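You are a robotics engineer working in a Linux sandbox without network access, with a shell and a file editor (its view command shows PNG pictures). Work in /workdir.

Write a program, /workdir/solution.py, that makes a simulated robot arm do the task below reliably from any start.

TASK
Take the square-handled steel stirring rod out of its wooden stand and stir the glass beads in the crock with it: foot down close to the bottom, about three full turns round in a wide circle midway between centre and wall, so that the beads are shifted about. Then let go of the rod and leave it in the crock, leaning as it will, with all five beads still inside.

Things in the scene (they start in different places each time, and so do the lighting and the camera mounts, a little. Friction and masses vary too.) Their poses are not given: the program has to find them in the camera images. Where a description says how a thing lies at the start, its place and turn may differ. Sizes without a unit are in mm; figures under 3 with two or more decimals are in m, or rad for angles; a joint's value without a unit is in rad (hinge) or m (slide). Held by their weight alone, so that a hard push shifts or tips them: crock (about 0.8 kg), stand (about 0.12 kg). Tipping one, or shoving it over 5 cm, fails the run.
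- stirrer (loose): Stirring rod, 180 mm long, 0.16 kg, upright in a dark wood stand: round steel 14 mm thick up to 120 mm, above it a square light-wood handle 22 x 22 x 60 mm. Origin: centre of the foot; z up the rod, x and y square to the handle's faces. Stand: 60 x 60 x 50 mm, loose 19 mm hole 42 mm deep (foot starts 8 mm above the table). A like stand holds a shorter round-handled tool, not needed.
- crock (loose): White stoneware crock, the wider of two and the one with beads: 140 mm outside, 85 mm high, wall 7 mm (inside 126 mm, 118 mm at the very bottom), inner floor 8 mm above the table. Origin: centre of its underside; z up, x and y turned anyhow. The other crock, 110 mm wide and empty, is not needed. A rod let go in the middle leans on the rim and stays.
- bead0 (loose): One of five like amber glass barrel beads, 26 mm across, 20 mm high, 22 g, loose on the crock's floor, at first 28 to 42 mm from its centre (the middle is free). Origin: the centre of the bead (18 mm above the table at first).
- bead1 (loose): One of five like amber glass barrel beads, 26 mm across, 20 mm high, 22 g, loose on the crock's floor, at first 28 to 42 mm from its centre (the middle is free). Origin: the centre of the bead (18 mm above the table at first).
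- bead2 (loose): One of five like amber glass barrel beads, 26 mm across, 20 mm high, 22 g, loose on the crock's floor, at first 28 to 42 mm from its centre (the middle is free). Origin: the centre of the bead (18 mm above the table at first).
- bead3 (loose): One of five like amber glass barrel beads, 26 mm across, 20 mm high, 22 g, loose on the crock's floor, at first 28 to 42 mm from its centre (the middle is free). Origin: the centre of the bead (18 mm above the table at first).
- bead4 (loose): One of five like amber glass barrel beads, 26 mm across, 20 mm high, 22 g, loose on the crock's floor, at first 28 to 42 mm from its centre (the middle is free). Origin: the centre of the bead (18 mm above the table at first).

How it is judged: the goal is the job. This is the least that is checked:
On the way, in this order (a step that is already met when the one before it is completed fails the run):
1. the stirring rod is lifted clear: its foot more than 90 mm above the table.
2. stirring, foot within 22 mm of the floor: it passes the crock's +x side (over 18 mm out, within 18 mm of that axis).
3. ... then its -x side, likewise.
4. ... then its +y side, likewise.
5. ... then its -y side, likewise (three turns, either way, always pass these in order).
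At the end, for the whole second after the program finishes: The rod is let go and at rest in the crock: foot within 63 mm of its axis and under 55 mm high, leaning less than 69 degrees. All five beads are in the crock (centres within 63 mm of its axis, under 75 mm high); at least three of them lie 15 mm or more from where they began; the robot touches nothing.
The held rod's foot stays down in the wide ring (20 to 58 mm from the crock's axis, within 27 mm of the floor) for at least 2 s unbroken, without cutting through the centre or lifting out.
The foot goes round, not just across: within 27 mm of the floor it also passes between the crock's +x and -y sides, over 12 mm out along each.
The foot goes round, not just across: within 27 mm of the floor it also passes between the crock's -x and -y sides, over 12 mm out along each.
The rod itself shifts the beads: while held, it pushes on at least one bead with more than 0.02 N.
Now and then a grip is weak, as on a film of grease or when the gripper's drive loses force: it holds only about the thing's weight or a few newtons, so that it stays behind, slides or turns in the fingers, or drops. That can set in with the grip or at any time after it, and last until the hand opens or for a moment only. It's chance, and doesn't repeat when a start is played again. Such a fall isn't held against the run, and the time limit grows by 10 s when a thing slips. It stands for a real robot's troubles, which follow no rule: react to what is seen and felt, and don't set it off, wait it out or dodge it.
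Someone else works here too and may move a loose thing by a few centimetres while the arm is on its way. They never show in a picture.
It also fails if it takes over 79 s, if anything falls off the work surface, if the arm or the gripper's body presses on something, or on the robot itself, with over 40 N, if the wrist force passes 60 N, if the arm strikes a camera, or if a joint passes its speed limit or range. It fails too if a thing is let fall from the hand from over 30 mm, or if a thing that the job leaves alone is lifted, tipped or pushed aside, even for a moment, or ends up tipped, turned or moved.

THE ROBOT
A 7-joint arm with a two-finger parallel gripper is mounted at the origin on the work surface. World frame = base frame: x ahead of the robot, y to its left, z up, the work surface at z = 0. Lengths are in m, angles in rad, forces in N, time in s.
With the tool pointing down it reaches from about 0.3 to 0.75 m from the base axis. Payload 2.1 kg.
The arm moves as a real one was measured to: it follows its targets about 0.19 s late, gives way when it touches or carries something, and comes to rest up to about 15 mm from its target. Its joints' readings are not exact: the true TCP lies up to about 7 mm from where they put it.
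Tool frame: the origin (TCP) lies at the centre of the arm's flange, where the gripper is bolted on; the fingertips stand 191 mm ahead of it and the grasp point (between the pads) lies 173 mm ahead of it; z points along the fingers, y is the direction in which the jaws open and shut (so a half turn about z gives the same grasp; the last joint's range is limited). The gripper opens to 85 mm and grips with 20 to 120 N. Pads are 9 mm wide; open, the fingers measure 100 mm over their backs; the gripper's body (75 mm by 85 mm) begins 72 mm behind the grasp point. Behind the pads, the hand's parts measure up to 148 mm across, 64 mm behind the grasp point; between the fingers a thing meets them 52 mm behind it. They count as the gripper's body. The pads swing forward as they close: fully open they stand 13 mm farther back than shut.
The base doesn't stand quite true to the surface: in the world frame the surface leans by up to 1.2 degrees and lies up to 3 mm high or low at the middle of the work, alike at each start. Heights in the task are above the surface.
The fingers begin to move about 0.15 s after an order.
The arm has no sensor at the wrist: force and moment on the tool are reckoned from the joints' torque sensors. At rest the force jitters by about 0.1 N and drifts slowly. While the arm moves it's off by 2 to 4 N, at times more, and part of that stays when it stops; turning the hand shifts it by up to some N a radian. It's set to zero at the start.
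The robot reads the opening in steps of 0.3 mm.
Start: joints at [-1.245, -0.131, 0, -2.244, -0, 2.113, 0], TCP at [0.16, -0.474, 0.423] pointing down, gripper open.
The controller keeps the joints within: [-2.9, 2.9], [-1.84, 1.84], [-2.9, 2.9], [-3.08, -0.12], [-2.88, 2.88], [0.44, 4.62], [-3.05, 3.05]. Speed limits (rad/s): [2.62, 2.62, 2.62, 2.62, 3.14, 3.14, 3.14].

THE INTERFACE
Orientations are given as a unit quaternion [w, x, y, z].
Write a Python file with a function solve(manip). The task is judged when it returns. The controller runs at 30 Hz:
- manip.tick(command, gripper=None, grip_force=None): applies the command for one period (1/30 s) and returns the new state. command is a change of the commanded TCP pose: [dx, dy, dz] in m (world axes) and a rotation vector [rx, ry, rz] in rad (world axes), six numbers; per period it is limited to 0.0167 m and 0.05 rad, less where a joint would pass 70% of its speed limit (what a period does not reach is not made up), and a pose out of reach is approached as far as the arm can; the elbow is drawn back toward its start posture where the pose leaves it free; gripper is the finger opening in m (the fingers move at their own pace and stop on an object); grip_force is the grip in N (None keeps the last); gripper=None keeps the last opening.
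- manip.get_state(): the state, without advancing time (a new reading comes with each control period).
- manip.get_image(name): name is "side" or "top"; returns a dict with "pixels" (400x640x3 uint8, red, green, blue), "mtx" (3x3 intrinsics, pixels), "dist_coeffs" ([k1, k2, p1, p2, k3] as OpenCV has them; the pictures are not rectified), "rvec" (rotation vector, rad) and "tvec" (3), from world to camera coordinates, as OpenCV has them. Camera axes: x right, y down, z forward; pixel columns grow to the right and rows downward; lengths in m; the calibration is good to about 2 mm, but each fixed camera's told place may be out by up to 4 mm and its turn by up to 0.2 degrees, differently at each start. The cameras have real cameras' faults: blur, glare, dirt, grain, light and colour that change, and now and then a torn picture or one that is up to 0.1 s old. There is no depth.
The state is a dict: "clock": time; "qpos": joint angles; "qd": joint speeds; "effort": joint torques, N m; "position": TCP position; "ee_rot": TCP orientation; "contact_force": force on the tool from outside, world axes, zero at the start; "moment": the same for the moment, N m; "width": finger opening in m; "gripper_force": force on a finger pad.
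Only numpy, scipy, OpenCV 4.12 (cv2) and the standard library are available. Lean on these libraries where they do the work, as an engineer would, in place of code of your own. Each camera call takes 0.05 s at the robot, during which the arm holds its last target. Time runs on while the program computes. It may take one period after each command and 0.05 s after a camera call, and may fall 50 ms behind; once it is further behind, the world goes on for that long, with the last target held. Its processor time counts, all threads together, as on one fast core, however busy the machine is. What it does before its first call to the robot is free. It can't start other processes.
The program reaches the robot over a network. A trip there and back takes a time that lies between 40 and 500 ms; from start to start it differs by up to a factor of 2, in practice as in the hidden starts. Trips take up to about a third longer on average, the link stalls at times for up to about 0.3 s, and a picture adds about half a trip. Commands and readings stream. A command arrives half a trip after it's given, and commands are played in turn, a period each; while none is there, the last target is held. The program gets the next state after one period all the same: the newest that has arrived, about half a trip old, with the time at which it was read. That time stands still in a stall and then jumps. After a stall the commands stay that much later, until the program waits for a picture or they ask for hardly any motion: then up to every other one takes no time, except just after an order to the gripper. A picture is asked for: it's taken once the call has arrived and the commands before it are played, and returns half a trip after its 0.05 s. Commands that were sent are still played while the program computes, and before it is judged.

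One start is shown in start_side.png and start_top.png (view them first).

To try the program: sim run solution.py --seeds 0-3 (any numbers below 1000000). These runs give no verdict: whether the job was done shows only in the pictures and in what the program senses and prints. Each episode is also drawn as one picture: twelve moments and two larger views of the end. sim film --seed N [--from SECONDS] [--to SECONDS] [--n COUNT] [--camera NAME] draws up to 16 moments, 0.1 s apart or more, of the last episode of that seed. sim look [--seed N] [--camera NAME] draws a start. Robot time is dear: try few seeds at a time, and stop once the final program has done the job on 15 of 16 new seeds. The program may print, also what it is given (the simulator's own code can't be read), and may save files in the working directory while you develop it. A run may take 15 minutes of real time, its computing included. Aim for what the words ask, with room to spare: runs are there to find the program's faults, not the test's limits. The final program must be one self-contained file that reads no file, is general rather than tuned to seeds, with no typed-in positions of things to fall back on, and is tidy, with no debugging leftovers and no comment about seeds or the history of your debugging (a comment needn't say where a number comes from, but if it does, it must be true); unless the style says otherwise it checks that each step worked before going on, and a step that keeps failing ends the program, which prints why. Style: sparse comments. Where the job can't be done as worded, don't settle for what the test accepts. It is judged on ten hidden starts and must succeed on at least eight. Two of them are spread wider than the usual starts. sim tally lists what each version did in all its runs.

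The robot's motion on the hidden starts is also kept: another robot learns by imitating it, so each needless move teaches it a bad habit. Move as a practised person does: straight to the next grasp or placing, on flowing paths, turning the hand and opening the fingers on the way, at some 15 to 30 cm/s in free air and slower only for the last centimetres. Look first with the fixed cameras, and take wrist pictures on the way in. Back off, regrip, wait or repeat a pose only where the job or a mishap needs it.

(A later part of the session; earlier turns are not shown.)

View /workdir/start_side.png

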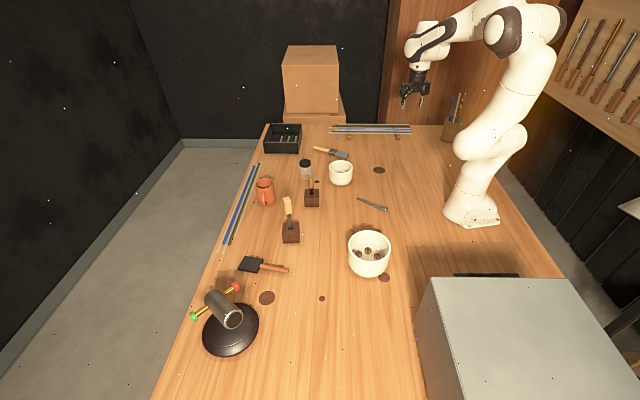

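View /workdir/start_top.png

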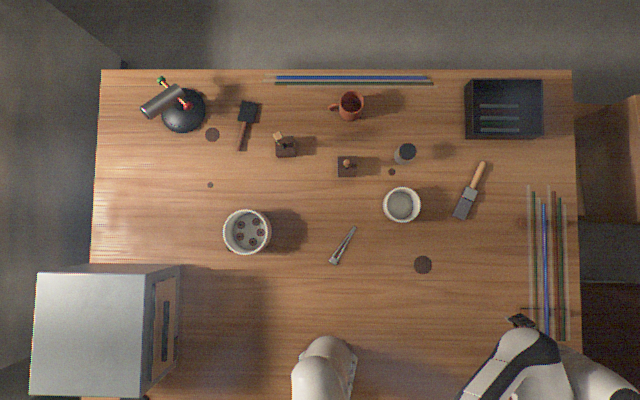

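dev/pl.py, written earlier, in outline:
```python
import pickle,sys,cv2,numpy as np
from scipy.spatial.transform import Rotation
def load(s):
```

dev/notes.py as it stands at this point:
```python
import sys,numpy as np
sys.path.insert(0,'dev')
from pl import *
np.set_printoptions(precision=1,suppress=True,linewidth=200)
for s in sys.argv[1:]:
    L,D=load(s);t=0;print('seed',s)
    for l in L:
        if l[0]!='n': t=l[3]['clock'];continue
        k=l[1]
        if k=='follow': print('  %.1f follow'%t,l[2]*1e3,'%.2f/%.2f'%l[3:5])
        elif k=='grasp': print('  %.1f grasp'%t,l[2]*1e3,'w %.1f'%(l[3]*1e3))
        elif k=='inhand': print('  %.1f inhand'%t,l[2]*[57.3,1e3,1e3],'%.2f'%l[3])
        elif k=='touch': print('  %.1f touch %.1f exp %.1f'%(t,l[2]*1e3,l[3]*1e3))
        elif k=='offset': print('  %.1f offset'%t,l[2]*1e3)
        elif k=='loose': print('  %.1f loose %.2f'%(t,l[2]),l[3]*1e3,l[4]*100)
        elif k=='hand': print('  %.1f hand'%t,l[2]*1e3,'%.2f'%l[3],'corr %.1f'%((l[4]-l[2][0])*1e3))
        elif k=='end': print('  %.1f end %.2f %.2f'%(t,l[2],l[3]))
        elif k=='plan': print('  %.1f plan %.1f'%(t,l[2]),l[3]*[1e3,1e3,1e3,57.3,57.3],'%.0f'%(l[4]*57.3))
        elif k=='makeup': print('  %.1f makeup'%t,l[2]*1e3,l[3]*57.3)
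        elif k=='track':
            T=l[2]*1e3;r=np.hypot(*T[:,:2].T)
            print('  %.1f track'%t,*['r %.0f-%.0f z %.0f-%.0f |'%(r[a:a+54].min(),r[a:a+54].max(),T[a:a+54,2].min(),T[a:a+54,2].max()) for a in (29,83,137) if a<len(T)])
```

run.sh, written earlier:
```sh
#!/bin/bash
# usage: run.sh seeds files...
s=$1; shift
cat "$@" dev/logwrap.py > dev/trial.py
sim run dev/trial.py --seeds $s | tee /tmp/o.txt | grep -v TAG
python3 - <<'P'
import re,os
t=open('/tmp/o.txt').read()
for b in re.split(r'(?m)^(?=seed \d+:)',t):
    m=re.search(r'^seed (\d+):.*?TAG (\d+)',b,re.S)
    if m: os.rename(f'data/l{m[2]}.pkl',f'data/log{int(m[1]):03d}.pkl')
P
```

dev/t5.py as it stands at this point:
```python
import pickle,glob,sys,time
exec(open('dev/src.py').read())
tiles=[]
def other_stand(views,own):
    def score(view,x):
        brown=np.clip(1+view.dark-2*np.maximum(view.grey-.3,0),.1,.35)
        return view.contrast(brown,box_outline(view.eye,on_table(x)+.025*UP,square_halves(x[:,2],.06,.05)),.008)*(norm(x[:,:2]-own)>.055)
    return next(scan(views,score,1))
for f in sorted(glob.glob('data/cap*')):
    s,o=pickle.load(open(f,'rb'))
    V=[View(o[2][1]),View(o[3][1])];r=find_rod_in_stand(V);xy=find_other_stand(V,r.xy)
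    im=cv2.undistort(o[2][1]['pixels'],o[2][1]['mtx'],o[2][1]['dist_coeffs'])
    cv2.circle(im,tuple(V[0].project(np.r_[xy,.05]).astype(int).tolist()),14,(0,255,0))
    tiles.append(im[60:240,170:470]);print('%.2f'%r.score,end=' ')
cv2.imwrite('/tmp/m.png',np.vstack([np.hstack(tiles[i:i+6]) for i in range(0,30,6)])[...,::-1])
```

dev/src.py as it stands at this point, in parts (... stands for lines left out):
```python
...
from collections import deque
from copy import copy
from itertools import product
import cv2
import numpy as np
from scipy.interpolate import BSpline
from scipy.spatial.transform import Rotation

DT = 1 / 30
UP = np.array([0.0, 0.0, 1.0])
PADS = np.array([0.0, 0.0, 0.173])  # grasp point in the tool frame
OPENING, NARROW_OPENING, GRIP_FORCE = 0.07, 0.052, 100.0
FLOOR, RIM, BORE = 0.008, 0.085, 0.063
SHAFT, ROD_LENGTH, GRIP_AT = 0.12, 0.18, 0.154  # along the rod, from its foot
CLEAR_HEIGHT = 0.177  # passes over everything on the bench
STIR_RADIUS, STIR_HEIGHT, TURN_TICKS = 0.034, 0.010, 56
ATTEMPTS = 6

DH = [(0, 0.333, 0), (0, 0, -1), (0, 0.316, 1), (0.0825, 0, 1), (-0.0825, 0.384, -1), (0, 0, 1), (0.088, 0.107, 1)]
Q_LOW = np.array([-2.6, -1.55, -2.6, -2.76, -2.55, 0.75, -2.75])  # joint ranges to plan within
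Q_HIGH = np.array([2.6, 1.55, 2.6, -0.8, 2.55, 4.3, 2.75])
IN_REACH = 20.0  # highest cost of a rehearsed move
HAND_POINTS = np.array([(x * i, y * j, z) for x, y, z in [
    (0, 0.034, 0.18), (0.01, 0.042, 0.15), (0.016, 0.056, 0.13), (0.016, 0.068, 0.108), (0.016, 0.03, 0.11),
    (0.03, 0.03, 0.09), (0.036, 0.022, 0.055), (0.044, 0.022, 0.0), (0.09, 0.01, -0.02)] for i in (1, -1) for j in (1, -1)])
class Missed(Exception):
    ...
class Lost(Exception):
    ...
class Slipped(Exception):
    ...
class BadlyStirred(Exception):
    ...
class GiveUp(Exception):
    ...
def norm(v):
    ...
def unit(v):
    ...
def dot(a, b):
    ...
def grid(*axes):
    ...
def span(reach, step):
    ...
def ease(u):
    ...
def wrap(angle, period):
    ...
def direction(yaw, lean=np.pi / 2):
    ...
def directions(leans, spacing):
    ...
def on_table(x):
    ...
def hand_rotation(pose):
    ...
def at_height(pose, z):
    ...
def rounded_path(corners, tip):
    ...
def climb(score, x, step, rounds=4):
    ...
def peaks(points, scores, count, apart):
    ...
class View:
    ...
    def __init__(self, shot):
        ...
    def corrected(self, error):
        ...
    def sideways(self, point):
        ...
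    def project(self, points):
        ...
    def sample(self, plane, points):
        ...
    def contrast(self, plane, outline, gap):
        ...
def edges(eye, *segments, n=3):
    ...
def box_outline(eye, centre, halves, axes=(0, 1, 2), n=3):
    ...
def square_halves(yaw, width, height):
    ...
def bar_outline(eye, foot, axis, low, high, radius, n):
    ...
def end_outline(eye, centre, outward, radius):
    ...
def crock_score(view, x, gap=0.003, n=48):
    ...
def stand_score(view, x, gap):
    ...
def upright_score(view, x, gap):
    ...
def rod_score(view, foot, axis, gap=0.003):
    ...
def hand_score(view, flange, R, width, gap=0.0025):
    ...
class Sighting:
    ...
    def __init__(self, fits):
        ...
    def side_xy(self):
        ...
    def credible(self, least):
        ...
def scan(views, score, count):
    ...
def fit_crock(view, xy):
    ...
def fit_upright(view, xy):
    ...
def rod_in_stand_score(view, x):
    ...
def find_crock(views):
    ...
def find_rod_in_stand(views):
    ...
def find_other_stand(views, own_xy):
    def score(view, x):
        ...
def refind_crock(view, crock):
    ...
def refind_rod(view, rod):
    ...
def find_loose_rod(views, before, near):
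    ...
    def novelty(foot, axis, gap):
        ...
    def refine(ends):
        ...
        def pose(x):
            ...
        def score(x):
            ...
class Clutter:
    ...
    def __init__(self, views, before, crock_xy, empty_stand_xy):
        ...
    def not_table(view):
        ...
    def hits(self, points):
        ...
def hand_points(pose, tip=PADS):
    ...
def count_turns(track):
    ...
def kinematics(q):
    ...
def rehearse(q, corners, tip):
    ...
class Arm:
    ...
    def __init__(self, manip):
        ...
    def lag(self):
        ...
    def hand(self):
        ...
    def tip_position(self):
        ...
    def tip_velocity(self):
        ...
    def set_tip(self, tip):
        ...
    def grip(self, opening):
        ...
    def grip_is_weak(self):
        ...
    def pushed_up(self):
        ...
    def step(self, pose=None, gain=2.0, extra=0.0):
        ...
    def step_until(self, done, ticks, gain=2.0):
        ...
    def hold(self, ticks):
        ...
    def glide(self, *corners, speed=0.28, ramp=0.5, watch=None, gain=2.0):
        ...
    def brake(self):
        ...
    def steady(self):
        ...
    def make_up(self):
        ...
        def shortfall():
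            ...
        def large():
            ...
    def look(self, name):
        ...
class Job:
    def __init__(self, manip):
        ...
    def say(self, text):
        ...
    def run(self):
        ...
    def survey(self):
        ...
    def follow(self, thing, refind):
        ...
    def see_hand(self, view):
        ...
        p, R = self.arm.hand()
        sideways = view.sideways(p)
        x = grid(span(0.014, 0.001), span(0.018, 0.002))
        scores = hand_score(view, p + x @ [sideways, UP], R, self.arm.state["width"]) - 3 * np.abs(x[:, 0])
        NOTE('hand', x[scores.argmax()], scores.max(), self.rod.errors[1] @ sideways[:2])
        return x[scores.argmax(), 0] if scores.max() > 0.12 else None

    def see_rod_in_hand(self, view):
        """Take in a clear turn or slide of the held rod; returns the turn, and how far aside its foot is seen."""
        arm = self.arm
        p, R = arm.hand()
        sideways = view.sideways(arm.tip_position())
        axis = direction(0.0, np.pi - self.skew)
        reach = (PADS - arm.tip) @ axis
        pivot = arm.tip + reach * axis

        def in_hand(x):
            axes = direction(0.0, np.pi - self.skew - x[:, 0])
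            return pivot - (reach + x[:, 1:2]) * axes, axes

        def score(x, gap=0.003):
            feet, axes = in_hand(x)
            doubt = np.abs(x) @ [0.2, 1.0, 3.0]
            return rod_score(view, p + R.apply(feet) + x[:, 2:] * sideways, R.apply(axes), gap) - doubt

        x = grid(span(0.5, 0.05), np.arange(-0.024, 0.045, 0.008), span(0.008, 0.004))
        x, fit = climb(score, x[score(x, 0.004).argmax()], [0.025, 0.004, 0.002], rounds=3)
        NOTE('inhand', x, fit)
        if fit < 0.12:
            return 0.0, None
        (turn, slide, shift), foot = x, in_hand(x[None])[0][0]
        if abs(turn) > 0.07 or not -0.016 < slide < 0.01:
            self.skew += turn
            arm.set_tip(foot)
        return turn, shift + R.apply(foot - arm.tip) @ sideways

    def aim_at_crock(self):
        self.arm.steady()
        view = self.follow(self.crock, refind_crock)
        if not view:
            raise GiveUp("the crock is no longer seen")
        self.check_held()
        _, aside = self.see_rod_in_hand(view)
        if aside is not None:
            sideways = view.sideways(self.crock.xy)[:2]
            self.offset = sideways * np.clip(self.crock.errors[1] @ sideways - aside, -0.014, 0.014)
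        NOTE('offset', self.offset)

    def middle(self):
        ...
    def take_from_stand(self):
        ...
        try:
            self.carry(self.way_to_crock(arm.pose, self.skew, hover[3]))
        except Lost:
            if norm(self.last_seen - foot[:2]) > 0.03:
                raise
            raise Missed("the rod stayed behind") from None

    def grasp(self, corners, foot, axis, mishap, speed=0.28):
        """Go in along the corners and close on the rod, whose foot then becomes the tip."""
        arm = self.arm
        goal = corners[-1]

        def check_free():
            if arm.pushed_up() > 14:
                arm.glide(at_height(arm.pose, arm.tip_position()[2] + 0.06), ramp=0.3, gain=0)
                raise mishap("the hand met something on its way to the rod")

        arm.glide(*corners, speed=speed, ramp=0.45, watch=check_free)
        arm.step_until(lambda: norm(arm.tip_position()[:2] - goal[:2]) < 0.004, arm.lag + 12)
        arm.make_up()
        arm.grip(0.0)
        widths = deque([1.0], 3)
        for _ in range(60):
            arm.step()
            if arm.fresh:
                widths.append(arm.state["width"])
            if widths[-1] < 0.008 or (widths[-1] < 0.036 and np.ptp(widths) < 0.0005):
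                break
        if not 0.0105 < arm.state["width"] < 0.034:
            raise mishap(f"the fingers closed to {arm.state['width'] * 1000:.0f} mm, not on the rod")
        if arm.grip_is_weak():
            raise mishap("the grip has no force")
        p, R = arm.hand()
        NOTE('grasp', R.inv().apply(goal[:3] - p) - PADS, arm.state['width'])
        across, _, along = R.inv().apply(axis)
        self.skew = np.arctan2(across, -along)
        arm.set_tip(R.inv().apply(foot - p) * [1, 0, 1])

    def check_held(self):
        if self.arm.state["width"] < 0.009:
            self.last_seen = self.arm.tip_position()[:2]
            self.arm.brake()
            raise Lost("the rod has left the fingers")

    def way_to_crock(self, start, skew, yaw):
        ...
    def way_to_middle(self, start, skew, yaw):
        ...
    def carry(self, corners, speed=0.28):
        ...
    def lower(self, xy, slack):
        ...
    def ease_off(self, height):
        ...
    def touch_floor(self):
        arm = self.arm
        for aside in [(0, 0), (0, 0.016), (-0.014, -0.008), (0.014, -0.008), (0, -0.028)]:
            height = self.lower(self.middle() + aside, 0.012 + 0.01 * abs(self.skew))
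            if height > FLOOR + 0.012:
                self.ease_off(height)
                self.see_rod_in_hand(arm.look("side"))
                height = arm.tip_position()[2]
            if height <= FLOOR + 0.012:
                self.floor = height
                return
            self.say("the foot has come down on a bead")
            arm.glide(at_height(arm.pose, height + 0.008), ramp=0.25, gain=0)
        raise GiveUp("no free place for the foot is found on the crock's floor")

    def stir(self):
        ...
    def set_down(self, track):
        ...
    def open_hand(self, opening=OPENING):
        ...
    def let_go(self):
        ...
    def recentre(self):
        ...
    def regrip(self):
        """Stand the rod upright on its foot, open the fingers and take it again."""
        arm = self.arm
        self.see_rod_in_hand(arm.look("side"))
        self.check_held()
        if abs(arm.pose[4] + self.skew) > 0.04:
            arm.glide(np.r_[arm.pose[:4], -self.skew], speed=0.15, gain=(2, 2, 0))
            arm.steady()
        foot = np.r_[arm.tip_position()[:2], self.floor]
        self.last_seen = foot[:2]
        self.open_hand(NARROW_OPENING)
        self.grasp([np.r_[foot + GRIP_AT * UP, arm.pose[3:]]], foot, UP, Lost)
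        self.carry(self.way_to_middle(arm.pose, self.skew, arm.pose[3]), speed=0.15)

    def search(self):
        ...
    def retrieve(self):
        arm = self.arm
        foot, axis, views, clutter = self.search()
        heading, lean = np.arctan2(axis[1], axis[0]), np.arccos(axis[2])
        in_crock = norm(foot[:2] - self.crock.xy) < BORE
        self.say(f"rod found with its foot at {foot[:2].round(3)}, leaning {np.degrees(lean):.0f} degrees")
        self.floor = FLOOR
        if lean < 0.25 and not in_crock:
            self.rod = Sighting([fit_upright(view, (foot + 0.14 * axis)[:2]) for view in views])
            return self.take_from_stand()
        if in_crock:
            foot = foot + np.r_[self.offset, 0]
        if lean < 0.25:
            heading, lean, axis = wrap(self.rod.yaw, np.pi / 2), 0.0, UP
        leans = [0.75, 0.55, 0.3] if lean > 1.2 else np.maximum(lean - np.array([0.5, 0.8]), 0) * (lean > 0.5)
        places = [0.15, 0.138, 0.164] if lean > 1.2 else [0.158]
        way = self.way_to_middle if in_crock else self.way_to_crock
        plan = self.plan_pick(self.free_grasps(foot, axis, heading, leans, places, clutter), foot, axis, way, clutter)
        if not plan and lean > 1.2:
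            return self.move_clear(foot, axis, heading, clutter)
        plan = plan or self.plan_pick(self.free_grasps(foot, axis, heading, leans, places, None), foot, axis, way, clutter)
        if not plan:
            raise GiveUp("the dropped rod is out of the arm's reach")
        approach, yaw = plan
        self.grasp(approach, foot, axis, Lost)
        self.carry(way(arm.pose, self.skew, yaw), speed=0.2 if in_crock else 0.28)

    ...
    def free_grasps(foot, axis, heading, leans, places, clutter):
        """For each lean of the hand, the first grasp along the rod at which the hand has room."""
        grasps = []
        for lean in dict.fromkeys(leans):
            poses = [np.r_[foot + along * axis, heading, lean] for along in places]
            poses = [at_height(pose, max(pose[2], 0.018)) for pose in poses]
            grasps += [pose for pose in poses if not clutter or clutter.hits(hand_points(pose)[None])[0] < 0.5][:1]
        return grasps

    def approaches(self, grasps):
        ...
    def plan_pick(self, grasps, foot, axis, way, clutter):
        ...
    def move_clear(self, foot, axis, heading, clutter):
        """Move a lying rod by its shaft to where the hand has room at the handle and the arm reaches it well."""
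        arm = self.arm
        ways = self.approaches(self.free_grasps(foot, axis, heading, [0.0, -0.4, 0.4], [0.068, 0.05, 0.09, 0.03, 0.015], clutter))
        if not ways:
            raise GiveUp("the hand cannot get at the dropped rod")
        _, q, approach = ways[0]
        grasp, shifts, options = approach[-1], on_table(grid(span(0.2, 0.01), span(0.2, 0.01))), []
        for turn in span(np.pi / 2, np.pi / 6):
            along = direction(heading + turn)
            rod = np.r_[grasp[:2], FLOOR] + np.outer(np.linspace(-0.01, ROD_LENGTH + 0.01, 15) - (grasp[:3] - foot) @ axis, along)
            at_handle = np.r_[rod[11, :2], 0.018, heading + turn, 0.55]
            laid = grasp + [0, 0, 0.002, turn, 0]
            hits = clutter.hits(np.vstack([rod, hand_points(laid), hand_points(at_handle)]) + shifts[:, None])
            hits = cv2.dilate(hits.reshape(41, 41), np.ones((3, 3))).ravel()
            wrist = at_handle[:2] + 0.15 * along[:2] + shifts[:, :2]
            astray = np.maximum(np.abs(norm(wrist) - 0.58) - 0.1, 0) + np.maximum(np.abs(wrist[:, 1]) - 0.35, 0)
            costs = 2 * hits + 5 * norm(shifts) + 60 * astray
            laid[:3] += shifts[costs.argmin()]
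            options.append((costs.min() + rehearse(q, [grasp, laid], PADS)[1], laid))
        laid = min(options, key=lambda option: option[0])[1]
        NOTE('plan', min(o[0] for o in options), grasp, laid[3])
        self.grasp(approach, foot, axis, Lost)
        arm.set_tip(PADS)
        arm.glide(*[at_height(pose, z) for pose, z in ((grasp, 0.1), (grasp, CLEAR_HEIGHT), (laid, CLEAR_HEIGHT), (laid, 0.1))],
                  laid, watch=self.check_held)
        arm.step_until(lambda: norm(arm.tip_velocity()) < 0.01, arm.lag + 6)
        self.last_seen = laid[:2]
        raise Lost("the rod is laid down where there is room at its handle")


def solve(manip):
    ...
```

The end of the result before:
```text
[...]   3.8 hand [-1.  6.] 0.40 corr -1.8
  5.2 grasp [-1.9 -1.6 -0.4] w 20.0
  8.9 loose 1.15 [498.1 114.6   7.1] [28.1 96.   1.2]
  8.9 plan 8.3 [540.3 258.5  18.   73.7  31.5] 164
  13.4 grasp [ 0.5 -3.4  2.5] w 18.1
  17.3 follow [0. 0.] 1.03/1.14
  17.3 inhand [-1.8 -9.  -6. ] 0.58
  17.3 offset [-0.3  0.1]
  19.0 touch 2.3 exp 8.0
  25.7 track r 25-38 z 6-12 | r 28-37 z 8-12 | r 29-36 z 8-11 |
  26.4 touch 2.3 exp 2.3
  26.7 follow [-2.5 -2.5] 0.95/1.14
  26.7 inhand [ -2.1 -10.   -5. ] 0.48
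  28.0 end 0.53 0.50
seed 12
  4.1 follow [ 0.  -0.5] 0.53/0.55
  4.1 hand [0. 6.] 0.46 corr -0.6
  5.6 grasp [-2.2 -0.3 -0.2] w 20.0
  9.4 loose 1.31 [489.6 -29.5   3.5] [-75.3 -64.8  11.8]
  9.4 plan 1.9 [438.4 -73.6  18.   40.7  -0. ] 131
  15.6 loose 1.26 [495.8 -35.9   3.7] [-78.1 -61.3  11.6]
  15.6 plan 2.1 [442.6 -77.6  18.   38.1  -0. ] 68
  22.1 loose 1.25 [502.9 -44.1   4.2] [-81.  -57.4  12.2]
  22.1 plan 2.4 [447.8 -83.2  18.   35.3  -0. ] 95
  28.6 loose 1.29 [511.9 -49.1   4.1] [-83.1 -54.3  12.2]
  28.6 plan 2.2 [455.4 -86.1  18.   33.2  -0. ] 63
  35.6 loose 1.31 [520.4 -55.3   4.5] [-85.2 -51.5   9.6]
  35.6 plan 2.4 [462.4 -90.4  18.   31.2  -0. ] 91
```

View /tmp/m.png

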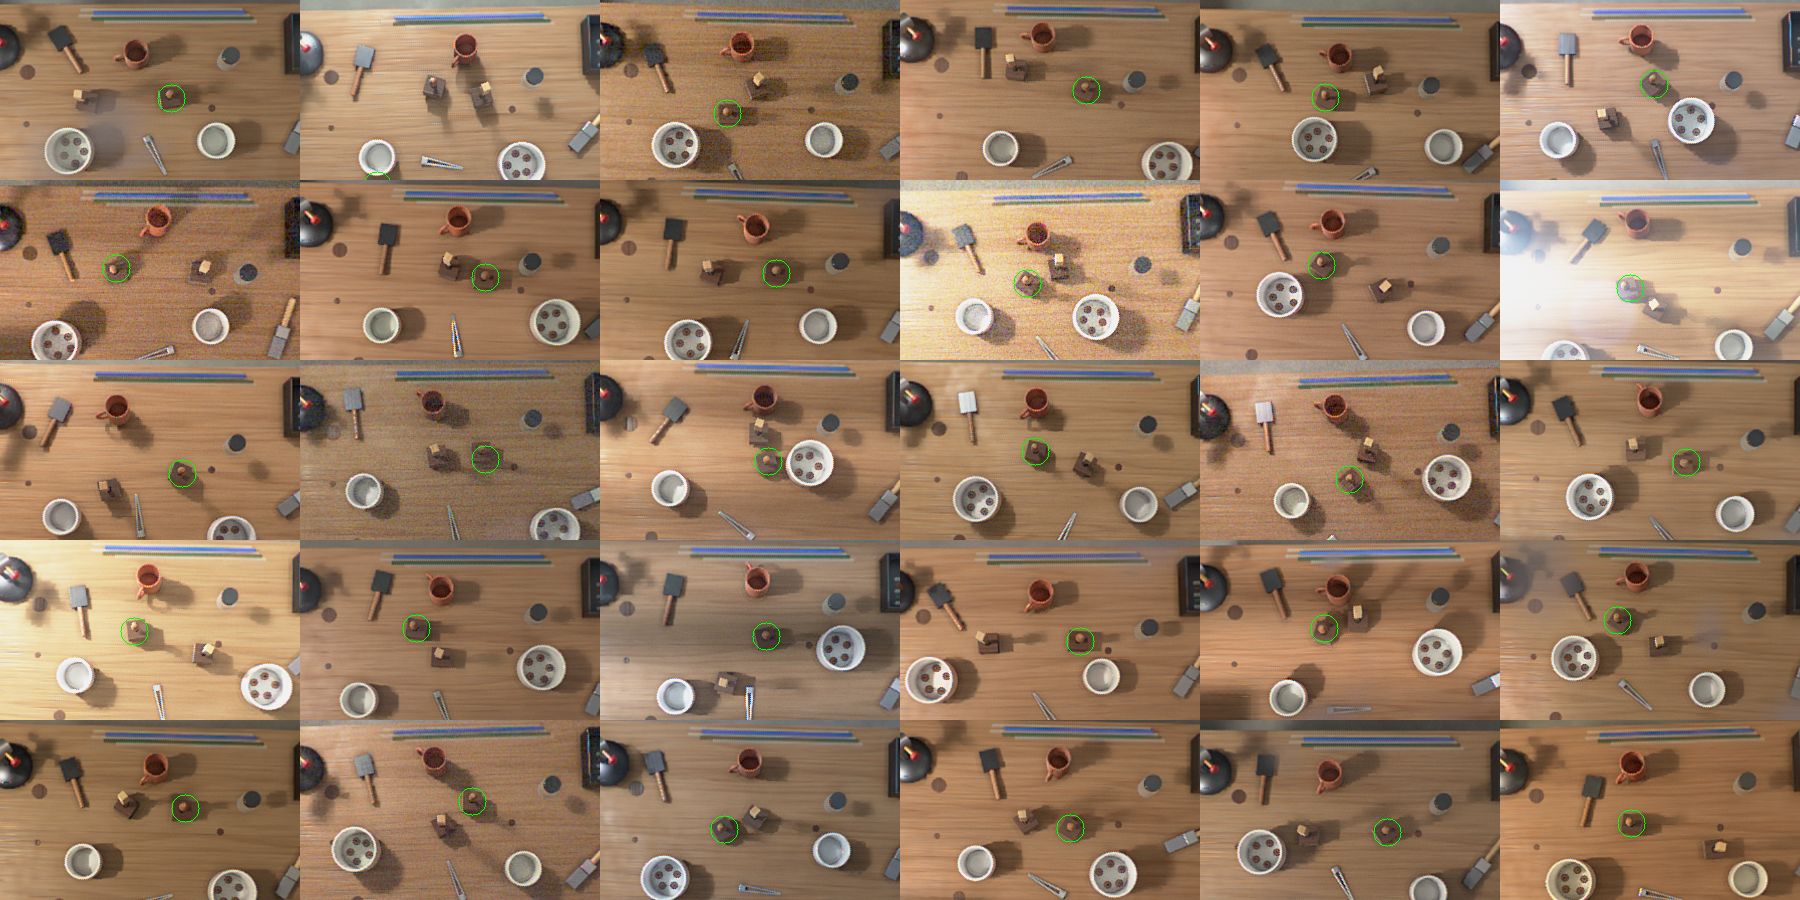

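```bash
cd /workdir; python3 - <<'E'
import sys;sys.path.insert(0,'dev')
from pl import *
np.set_printoptions(precision=1,suppress=True,linewidth=220)
for s,a,b in((10,12.9,14.1),(12,12.2,13.4),(7,13.2,14.3),(7,19.1,19.9),(10,6.3,7.4)):
    L,D=load(s);t=D['clock'];k=(t>a)&(t<b)
    gp=D['position']+D['R'].apply([0,0,.173])
    print(s,a,'tmax',t[np.linalg.norm(D['contact_force'],axis=1).argmax()]);print(' w',D['width'][k]*1e3);print(' gf',D['gripper_force'][k]);print(' Fz',D['contact_force'][k,2]);print(' z',gp[k,2]*1e3)
E
sim film --seed 7 --from 13 --to 22 --n 12
```

```text
10 12.9 tmax 20.3417
 w [52.  52.  52.  52.  52.  52.  52.  52.  52.  52.  52.  52.  52.  52.  52.  52.  52.  48.4 43.6 38.6 33.6 28.6 23.6 18.6 13.6  9.5  6.9  6.9  6.9  6.9  6.9  6.9  6.9 10.6 15.3]
 gf [  0.    0.    0.    0.    0.    0.    0.    0.    0.    0.    2.5   2.5   2.3   2.2   2.    2.2   2.2   1.3   0.5   1.    0.8   1.1   1.    1.2   3.2  62.8 102.9 102.7 102.8 102.8 102.8 102.9 102.9  43.6   8. ]
 Fz [ 0.8  0.9  0.6  0.3  0.1  0.4  0.9  0.9  1.3  1.5  5.4  5.6  4.8  4.4  4.2  4.4  4.6  3.2  1.9  3.   2.3  2.5  2.6  2.3  3.1  5.6  7.8  8.3  8.6  8.6  8.7  8.7  8.8  4.8 16.1]
 z [21.3 21.3 21.2 21.1 21.  20.9 20.7 20.5 20.4 20.2 20.  20.  20.  20.  20.  20.  20.  20.4 21.2 21.7 22.2 22.5 22.8 23.  23.  23.3 23.4 23.4 23.4 23.4 23.4 23.4 23.3 23.2 22.8]
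12 12.2 tmax 38.5833
 w [52.  52.  52.  52.  52.  52.  52.  52.  52.  52.  52.  52.  52.  52.  52.  52.  52.  52.  49.8 44.8 39.8 34.7 29.7 24.7 19.7 15.  10.6  7.5  7.5  7.5  7.5  7.5  7.5  7.5 10.  14.5]
 gf [  0.    0.    0.    0.    0.    0.    0.    0.    0.    0.    0.    0.    5.1   4.3   4.3   4.6   4.7   4.5   7.4   0.3   1.7   1.4   1.1   1.6   0.7   2.8  49.  100.3  99.7  99.7  99.7  99.7  99.7  99.6  54.9   6.1]
 Fz [ 0.4  0.2  0.2  0.2  0.1 -0.6 -0.1 -0.1  0.1  0.2  0.2  0.1  9.6  8.5  8.5  8.8  9.   8.7 13.   0.3  4.2  2.9  2.1  3.2  2.8  5.2 11.1  7.1  8.4  8.8  8.8  8.9  8.8  8.8  2.1 10.9]
 z [20.5 20.8 21.  21.1 21.1 21.  20.9 20.8 20.7 20.5 20.3 20.  19.8 19.9 19.9 19.9 19.9 19.9 20.1 21.1 21.6 22.2 22.6 22.9 23.2 23.3 23.5 23.8 23.8 23.8 23.8 23.8 23.8 23.8 23.6 23.2]
7 13.2 tmax 12.8583
 w [52.  52.  52.  52.  52.  52.  52.  52.  52.  52.  52.  52.  52.  49.8 45.  41.1 35.  30.  25.  20.3 18.1 18.1 18.1 18.1 18.1 18.1 18.1 18.1 18.1 18.1 18.1 18.1 18.1]
 gf [  5.2   5.8   5.6   5.5   5.5   5.5   5.5   5.5   5.5   5.5   5.5   5.5   5.6   9.9   5.1   3.8   2.8   3.7   3.8  45.5 102.4 102.  101.9 101.9 101.9 102.  101.9 102.2 102.3 102.4 102.5 102.5 102.6]
 Fz [11.5 11.9 12.  11.8 11.7 11.8 11.8 11.8 11.9 11.9 11.9 11.9 12.  19.7  9.9  6.7  5.1  7.9  8.3 16.3 14.3 13.2 12.9 12.3 12.3 12.4 12.4 13.  13.5 13.9 14.  14.3 14.5]
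 z [20.7 20.7 20.7 20.7 20.7 20.7 20.7 20.7 20.7 20.7 20.7 20.7 20.7 20.8 21.8 22.4 23.2 23.6 24.  24.2 24.5 24.5 24.6 24.6 24.6 24.6 24.6 24.6 24.6 24.5 24.5 24.5 24.5]
7 19.1 tmax 12.8583
 w [18.1 18.1 18.1 18.1 18.1 18.1 18.1 18.1 18.1 18.1 18.1 18.1 18.1 18.1 18.1 18.1 18.1 18.1 18.1 18.1]
 gf [97.9 97.9 97.9 97.9 97.9 97.9 97.9 97.9 97.9 97.9 97.9 98.2 97.7 97.8 97.8 97.8 97.8 97.8 97.8 97.8]
 Fz [-1.2 -2.  -2.9 -2.6 -2.  -3.  -3.5 -2.2 -2.2 -3.1 -3.7  4.4  0.5 -2.7 -1.2 -1.2 -1.1 -3.3 -3.  -2.8]
 z [224.4 217.5 210.5 205.4 197.2 191.2 187.1 182.2 177.1 173.8 171.1 169.5 169.6 169.8 169.7 169.7 169.7 170.9 171.3 171.6]
10 6.3 tmax 20.3417
 w [20.  20.  20.  20.  20.  20.  23.6 28.6 29.7 30.  30.  30.  30.  26.4 21.7 16.7 11.7  6.7  1.7  0.3  0.   0.   0.   0.   0.   0.   0.   0.   0.   0.   3.6  8.3 13.3]
 gf [95.6 95.6 95.6 95.6 95.6 95.6  0.   0.   0.   0.   0.   0.   0.   0.   0.   0.   0.   0.   0.   0.   0.   0.   0.   0.   0.   0.   0.   0.   0.   0.   0.   0.   0. ]
 Fz [-1.1 -1.8 -1.9 -2.2 -0.6 -1.7 -0.7  0.2  0.3 -1.  -0.4  0.6  0.4  0.5 -0.3 -0.8 -0.7 -0.3  0.3 -0.5 -0.3  0.2 -0.4  0.3  1.   0.1 -1.6  0.6  0.8  1.2  0.9  1.1  0.9]
 z [326.7 327.1 327.4 327.5 327.5 327.5 327.5 327.6 327.8 328.  328.1 328.1 328.2 328.2 328.2 328.2 328.3 328.3 328.2 327.9 327.5 326.8 325.7 324.2 322.4 320.4 318.4 316.5 314.8 313.3 312.2 311.3 310.8]
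picture: /workdir/pics/part_0_7.png
```

```bash
cd /workdir; python3 - <<'E'
s=open('dev/src.py').read()
def rep(a,b,n=1):
    global s
    assert s.count(a)==n,a
    s=s.replace(a,b)
rep("CLEAR_HEIGHT = 0.177  # passes over everything on the bench\n","CLEAR_HEIGHT = 0.177  # passes over the crocks, the stands and the other tool\nLOWEST_GRASP = 0.022  # the fingertips just reach the table\n")
rep("max(pose[2], 0.018)","max(pose[2], LOWEST_GRASP)")
rep("rod[11, :2], 0.018,","rod[11, :2], LOWEST_GRASP,")
rep("def grasp(self, corners, foot, axis, mishap, speed=0.28):","def grasp(self, corners, foot, axis, mishap, speed=0.28, thinnest=0.013):")
rep('''        arm.glide(*corners, speed=speed, ramp=0.45, watch=check_free)
''','''        if goal[2] < 0.04:
            arm.glide(*corners[:-1], at_height(goal, goal[2] + 0.015), speed=speed, watch=check_free)
            arm.glide(goal, speed=0.04, ramp=0.15, watch=check_free)
        else:
            arm.glide(*corners, speed=speed, ramp=0.45, watch=check_free)
''')
rep("if widths[-1] < 0.008 or (widths[-1] < 0.036 and np.ptp(widths) < 0.0005):","if widths[-1] < 0.036 and np.ptp(widths) < 0.0005:")
rep("if not 0.0105 < arm.state","if not thinnest < arm.state")
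rep('''state["width"] < 0.009:''','''state["width"] < 0.004:''')
rep('''        self.grasp(approach, foot, axis, Lost)
        arm.set_tip(PADS)''','''        self.grasp(approach, foot, axis, Lost, thinnest=0.005)
        arm.set_tip(PADS)''')
rep("def see_rod_in_hand(self, view):","def see_rod_in_hand(self, view, in_doubt=False):")
rep("if abs(turn) > 0.07 or not -0.016 < slide < 0.01:","if in_doubt or abs(turn) > 0.07 or not -0.016 < slide < 0.01:")
rep("_, aside = self.see_rod_in_hand(view)","_, aside = self.see_rod_in_hand(view, in_doubt=abs(self.skew) > 0.3)")
rep('''            if height > FLOOR + 0.012:
                self.ease_off(height)
                self.see_rod_in_hand(arm.look("side"))
                height = arm.tip_position()[2]
            if height <= FLOOR + 0.012:''','''            if height > FLOOR + 0.01:
                self.ease_off(height)
                self.see_rod_in_hand(arm.look("side"), in_doubt=True)
                height = arm.tip_position()[2]
            if height < FLOOR + 0.015:''')
rep('''        self.see_rod_in_hand(arm.look("side"))
        self.check_held()''','''        self.see_rod_in_hand(arm.look("side"), in_doubt=True)
        self.check_held()''')
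open('dev/src.py','w').write(s)
E
cat > dev/h_crock.py <<'E'

_H={'n':0,'on':False}
def HOOK(manip,log,g,f):
    st=manip.get_state()
    if any(l[0]=='n' and l[1]=='touch' for l in log[-3:]) or _H['n']: _H['n']+=1
    if _H['n']==AT: print('INJECT',MODE,st['clock']); _H['on']=True; return WIDTH,f
    if _H['on'] and g is not None: _H['on']=False
    if _H['on'] and _H['n']==AT+DUR: _H['on']=False; return 0.0,100.
    return g,f
E
dev/run.sh 10 dev/src.py dev/at.py dev/h_drop.py | grep -v -e printed;dev/run.sh 12 dev/src.py dev/at.py dev/h_drop.py | grep -v -e printed
echo "MODE='drop';AT=50;DUR=20;WIDTH=.06" > dev/m.py; dev/run.sh 13-14 dev/src.py dev/m.py dev/h_crock.py | grep -v -e printed
echo "MODE='weak';AT=50;DUR=2000;WIDTH=.0222" > dev/m.py; dev/run.sh 15-16 dev/src.py dev/m.py dev/h_crock.py | grep -v -e printed
python3 dev/notes.py 10 12 13 14 15 16
```

```text
seed 10: ran (39.9 s, 2.62 s of it while the program computed)
  peaks (forces smoothed over 0.04 s; joint_speed as a share of its limit): {'wrist_N': 26.19, 'joint_speed': 0.54}
      0.2 s  rod at [ 0.573 -0.097], crock at [0.547 0.222]
    INJECT drop 43 6.325
      7.2 s  the rod has left the fingers
      9.4 s  rod found with its foot at [0.567 0.051], leaning 88 degrees
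     16.9 s  the rod is laid down where there is room at its handle
     19.8 s  rod found with its foot at [ 0.442 -0.073], leaning 90 degrees
     37.2 s  stirred 3.1 turns; the crock moved 1 mm
     38.5 s  the rod is left standing in the crock
seed 10 drawn, picture: /workdir/pics/film_53_10.png
1 run
seed 12: ran (43.88 s, 2.33 s of it while the program computed)
  peaks (forces smoothed over 0.04 s; joint_speed as a share of its limit): {'wrist_N': 20.57, 'joint_speed': 0.38}
      0.3 s  rod at [0.532 0.136], crock at [ 0.379 -0.251]
    INJECT drop 45 6.8667
      7.7 s  the rod has left the fingers
      9.4 s  rod found with its foot at [ 0.48  -0.047], leaning 59 degrees
     14.4 s  the fingers closed to 0 mm, not on the rod
     16.6 s  rod found with its foot at [ 0.477 -0.017], leaning 84 degrees
     23.2 s  the rod is laid down where there is room at its handle
     26.3 s  rod found with its foot at [0.609 0.171], leaning 88 degrees
     36.0 s  the foot has come down on a bead
     37.4 s  the foot has come down on a bead
     39.1 s  the foot has come down on a bead
     40.7 s  the foot has come down on a bead
     42.3 s  the foot has come down on a bead
    Gave up: no free place for the foot is found on the crock's floor
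seed 12 drawn, picture: /workdir/pics/film_54_12.png
1 run
seed 13: ran (34.44 s, 0.82 s of it while the program computed)
  peaks (forces smoothed over 0.04 s; joint_speed as a share of its limit): {'wrist_N': 10.54, 'joint_speed': 0.53}
      0.2 s  rod at [0.634 0.057], crock at [ 0.394 -0.317]
    INJECT drop 11.8417
     13.3 s  the rod has left the fingers
     15.5 s  rod found with its foot at [ 0.377 -0.297], leaning 46 degrees
     31.7 s  stirred 3.1 turns; the crock moved 5 mm
     33.0 s  the rod is left standing in the crock
seed 14: ran (68.06 s, 0.79 s of it while the program computed)
  peaks (forces smoothed over 0.04 s; joint_speed as a share of its limit): {'wrist_N': 16.71, 'joint_speed': 0.68}
      0.3 s  rod at [ 0.691 -0.017], crock at [ 0.595 -0.181]
    INJECT drop 11.0917
     12.6 s  the rod has left the fingers
     15.2 s  rod found with its foot at [ 0.563 -0.142], leaning 48 degrees
     31.2 s  the foot went round only 2.3 times unbroken
     40.2 s  the foot went round only 1.3 times unbroken
     48.9 s  the foot went round only 1.3 times unbroken
     57.8 s  the foot went round only 2.3 times unbroken
     66.7 s  the foot went round only 2.2 times unbroken
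    Gave up: 6 attempts failed; in the last, the foot went round only 2.2 times unbroken
seed 13 drawn, picture: /workdir/pics/film_56_13.png
seed 14 drawn, picture: /workdir/pics/film_56_14.png
2 run
seed 15: ran (28.36 s, 0.28 s of it while the program computed)
  peaks (forces smoothed over 0.04 s; joint_speed as a share of its limit): {'wrist_N': 8.04, 'joint_speed': 0.25}
      0.3 s  rod at [ 0.603 -0.082], crock at [0.483 0.258]
    INJECT weak 11.7167
     13.8 s  the grip has lost its force
     25.5 s  stirred 3.2 turns; the crock moved 6 mm
     26.9 s  the rod is left standing in the crock
seed 16: ran (42.98 s, 1.93 s of it while the program computed)
  peaks (forces smoothed over 0.04 s; joint_speed as a share of its limit): {'wrist_N': 6.0, 'joint_speed': 0.69}
      0.2 s  rod at [ 0.665 -0.039], crock at [ 0.571 -0.286]
    INJECT weak 11.3083
     13.6 s  the grip has lost its force
     15.8 s  the fingers closed to 0 mm, not on the rod
     18.4 s  rod found with its foot at [ 0.548 -0.279], leaning 47 degrees
     33.9 s  the rod has turned 6 degrees in the fingers
     36.9 s  the fingers closed to 0 mm, not on the rod
     40.8 s  rod found with its foot at [ 0.557 -0.349], leaning 82 degrees
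    Gave up: the hand cannot get at the dropped rod
seed 15 drawn, picture: /workdir/pics/film_58_15.png
seed 16 drawn, picture: /workdir/pics/film_58_16.png
2 run
seed 10
  3.6 follow [0. 0.] 0.60/0.62
  3.6 hand [5. 0.] 0.38 corr -5.1
  5.1 grasp [-3.1  0.4 -0.8] w 20.3
  9.4 loose 1.26 [567.4  51.5   7.9] [61.7 78.6  3.6]
  9.4 plan 1.5 [ 576.6   63.3   22.  -128.2   -0. ] -128
  14.6 grasp [0.7 1.4 2.1] w 6.9
  19.8 loose 1.38 [442.4 -73.5  10.1] [63.2 77.5  0.6]
  19.8 plan 9.0 [529.5  33.5  22.   50.8  43. ] 141
  24.6 grasp [ 3.  -1.7  3.7] w 17.2
  28.1 follow [-0.5 -0.5] 1.03/1.09
  28.1 inhand [-1.4 -6.   1. ] 0.57
  28.1 offset [-0.4 -0. ]
  29.5 touch 10.2 exp 8.0
  36.2 track r 26-37 z 1-8 | r 27-38 z 5-9 | r 28-38 z 6-11 |
  36.8 touch 10.1 exp 10.2
  37.2 follow [1.  0.5] 0.94/1.09
  37.2 inhand [0. 1. 2.] 0.47
  38.5 end 0.57 0.57
seed 12
  4.0 follow [0.5 0. ] 0.54/0.55
  4.0 hand [-1.  6.] 0.46 corr 0.4
  5.5 grasp [-2.2 -0.4 -0.2] w 20.0
  9.4 loose 1.30 [480.4 -47.1   4.7] [-46.  -71.9  52.2]
  9.4 plan 6.7 [ 407.8 -160.6   87.2 -122.6   29.9] -168
  16.6 loose 1.35 [477.2 -17.4   4.9] [-73.5 -67.1   9.8]
  16.6 plan 2.9 [ 427.2  -63.    22.  -137.6    0. ] -78
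  20.4 grasp [1.  2.  2.1] w 7.2
  26.3 loose 1.33 [609.  171.5   8.9] [ 23.2 -97.2   3.6]
  26.3 plan 7.7 [643.8  25.7  22.  -76.6  43. ] -167
  31.0 grasp [1.8 0.9 3. ] w 17.8
  34.7 follow [0. 1.] 0.88/0.89
  34.7 inhand [ 0. -7.  0.] 0.48
  34.7 offset [ 3.7 -0.4]
  35.7 touch 19.5 exp 8.0
  36.0 inhand [ -0.7 -27.   -0.5] 0.31
  37.0 touch 46.1 exp 8.0
  37.4 inhand [-2.9 -7.  -3. ] 0.30
  38.6 touch 53.0 exp 8.0
  39.1 inhand [2.5 4.  0. ] 0.35
  40.3 touch 49.4 exp 8.0
  40.7 inhand [0. 2. 0.] 0.33
  41.9 touch 47.5 exp 8.0
  42.3 inhand [ 0. -3. -1.] 0.30
seed 13
  4.2 follow [0. 0.] 0.54/0.55
  4.2 hand [4. 6.] 0.39 corr -2.1
  5.7 grasp [-1.9 -1.6 -0.8] w 20.3
  8.8 follow [ 0.5 -0.5] 0.87/0.91
  8.8 inhand [1.8 0.  0. ] 0.59
  8.8 offset [ 2.1 -0.2]
  10.2 touch 10.5 exp 8.0
  13.0 track r 25-41 z 4-16 | r 19-22 z 9-9 |
  15.5 loose 0.65 [ 377.4 -296.9   11.5] [ 58.4 -42.3  69.3]
  15.5 plan 7.0 [ 471.8 -364.   120.9  -36.    17.5] 9
  19.4 grasp [0.4 0.2 2.4] w 20.0
  22.3 follow [2. 0.] 0.86/0.83
  22.3 inhand [ 6.1 -2.  10.5] 0.32
  22.3 offset [ 7.5 -0.7]
  23.4 touch 20.5 exp 8.0
  23.9 inhand [ 0.   7.  10.5] 0.37
  30.6 track r 26-41 z 2-13 | r 29-40 z 5-12 | r 30-36 z 8-13 |
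  31.4 touch 13.5 exp 13.8
  31.7 follow [ 3.5 -4. ] 0.82/0.83
  31.7 inhand [ 1.4 -1.   9. ] 0.37
  33.0 end 0.54 0.52
seed 14
  4.2 follow [0. 1.] 0.47/0.49
  4.2 hand [4. 4.] 0.27 corr -6.5
  5.7 grasp [-2.3  0.5 -0.7] w 20.0
  7.9 follow [0. 0.] 0.81/0.81
  7.9 inhand [ 1.8 -2.   0. ] 0.40
  7.9 offset [5.9 0.4]
  9.5 touch 8.4 exp 8.0
  12.3 track r 21-44 z 6-15 | r 15-18 z 11-12 |
  15.2 loose 0.64 [ 562.8 -141.9    4.2] [ 55.7 -48.9  67.2]
  15.2 plan 7.9 [ 656.6 -218.7  110.3  -41.3   19.1] 4
  19.6 grasp [-2.8  1.1  1.5] w 19.7
  22.4 follow [0.  1.5] 0.74/0.74
  22.4 inhand [ 7.9 -2.   1.5] 0.41
  22.4 offset [3.3 0.2]
  23.5 touch 14.5 exp 8.0
  30.2 track r 20-41 z 0-11 | r 23-40 z 2-11 | r 27-37 z 5-11 |
  30.9 touch 14.4 exp 14.5
  31.2 follow [2. 2.] 0.74/0.74
  31.2 inhand [0.  1.  2.5] 0.49
  32.4 touch 14.4 exp 14.5
  39.1 track r 17-44 z 0-9 | r 20-41 z 2-10 | r 23-40 z 5-10 |
  39.8 touch 14.4 exp 14.4
  40.2 follow [ 0.5 -8. ] 0.74/0.74
  40.2 inhand [-1.4  1.   4.5] 0.46
  41.3 touch 14.5 exp 14.4
  48.0 track r 17-44 z 0-10 | r 20-47 z 2-10 | r 22-43 z 5-11 |
  48.5 touch 14.5 exp 14.5
  48.9 follow [ 0.5 -7.5] 0.82/0.74
  48.9 inhand [-0.4  2.   5. ] 0.46
  50.1 touch 14.6 exp 14.5
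  56.8 track r 20-43 z 0-11 | r 23-41 z 2-11 | r 26-38 z 5-12 |
  57.4 touch 14.6 exp 14.6
  57.8 follow [ 2.5 -1. ] 0.84/0.74
  57.8 inhand [0. 0. 3.] 0.46
  59.0 touch 14.6 exp 14.6
  65.7 track r 18-43 z 0-11 | r 22-42 z 2-10 | r 24-43 z 6-10 |
  66.4 touch 14.6 exp 14.6
  66.7 follow [ 0.  -3.5] 0.85/0.74
  66.7 inhand [-0.4  0.   3.5] 0.39
seed 15
  3.9 follow [0. 0.] 0.31/0.32
  3.9 hand [6. 2.] 0.34 corr -6.6
  5.4 grasp [-3.  -0.3 -1. ] w 20.0
  8.4 follow [0.  0.5] 0.99/1.04
  8.4 inhand [ 0. -6.  6.] 0.36
  8.4 offset [ 4.5 -0.3]
  10.1 touch 3.8 exp 8.0
  12.9 track r 19-43 z 8-15 | r 13-17 z 12-12 |
  13.4 touch 16.5 exp 3.8
  13.8 follow [ 0.  -0.5] 0.96/1.04
  13.8 inhand [-2.5  6.   6.5] 0.24
  14.0 inhand [-2.5  7.   6.5] 0.24
  16.0 grasp [ 1.5 -1.6  1.9] w 20.0
  17.0 follow [-0.5  0. ] 0.91/1.04
  17.0 inhand [ 0.  -1.   7.5] 0.24
  17.0 offset [ 6.1 -0.4]
  17.7 touch 3.6 exp 3.8
  24.4 track r 28-44 z 4-14 | r 30-38 z 8-13 | r 30-37 z 8-11 |
  25.2 touch 3.6 exp 3.6
  25.5 follow [-2.  6.] 0.94/1.04
  25.5 inhand [ 0. -3.  9.] 0.26
  26.9 end 0.44 0.40
seed 16
  4.1 follow [0. 0.] 0.58/0.57
  4.1 hand [3. 6.] 0.40 corr -7.4
  5.6 grasp [-2.3  1.5 -0.9] w 19.7
  8.2 follow [0. 0.] 0.90/0.94
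  8.2 inhand [ 2.1 -5.   1. ] 0.42
  8.2 offset [9.8 0.2]
  9.7 touch 9.4 exp 8.0
  12.5 track r 20-39 z 6-15 | r 12-18 z 8-9 |
  13.3 touch 8.7 exp 9.4
  13.6 follow [ 1. -1.] 0.87/0.94
  13.6 inhand [  1.4 -11.   10. ] 0.36
  13.8 inhand [  1.1 -11.   10. ] 0.36
  18.4 loose 0.78 [ 548.2 -279.    12.2] [ 62.8 -37.3  68.3]
  18.4 plan 7.1 [ 657.2 -337.7  120.1  -30.7    1.1] -31
  22.9 grasp [-0.6  0.5  2.4] w 25.0
  25.0 follow [ 4. -5.] 0.82/0.84
  25.0 inhand [2.5 1.  9.5] 0.29
  25.0 offset [12.2  0.3]
  26.0 touch 16.8 exp 8.0
  32.7 track r 28-44 z 3-15 | r 30-40 z 6-12 | r 32-40 z 8-12 |
  33.6 touch 17.1 exp 16.8
  33.9 follow [0.5 1. ] 0.87/0.84
  33.9 inhand [6.4 5.  6. ] 0.29
  34.1 inhand [0.  0.  0.5] 0.31
  39.5 makeup [-103.2   92.1  102.8] [23.2 27.   1.9]
  40.8 loose 0.56 [ 556.7 -348.9   12.6] [-91.8  37.   14.6]
```

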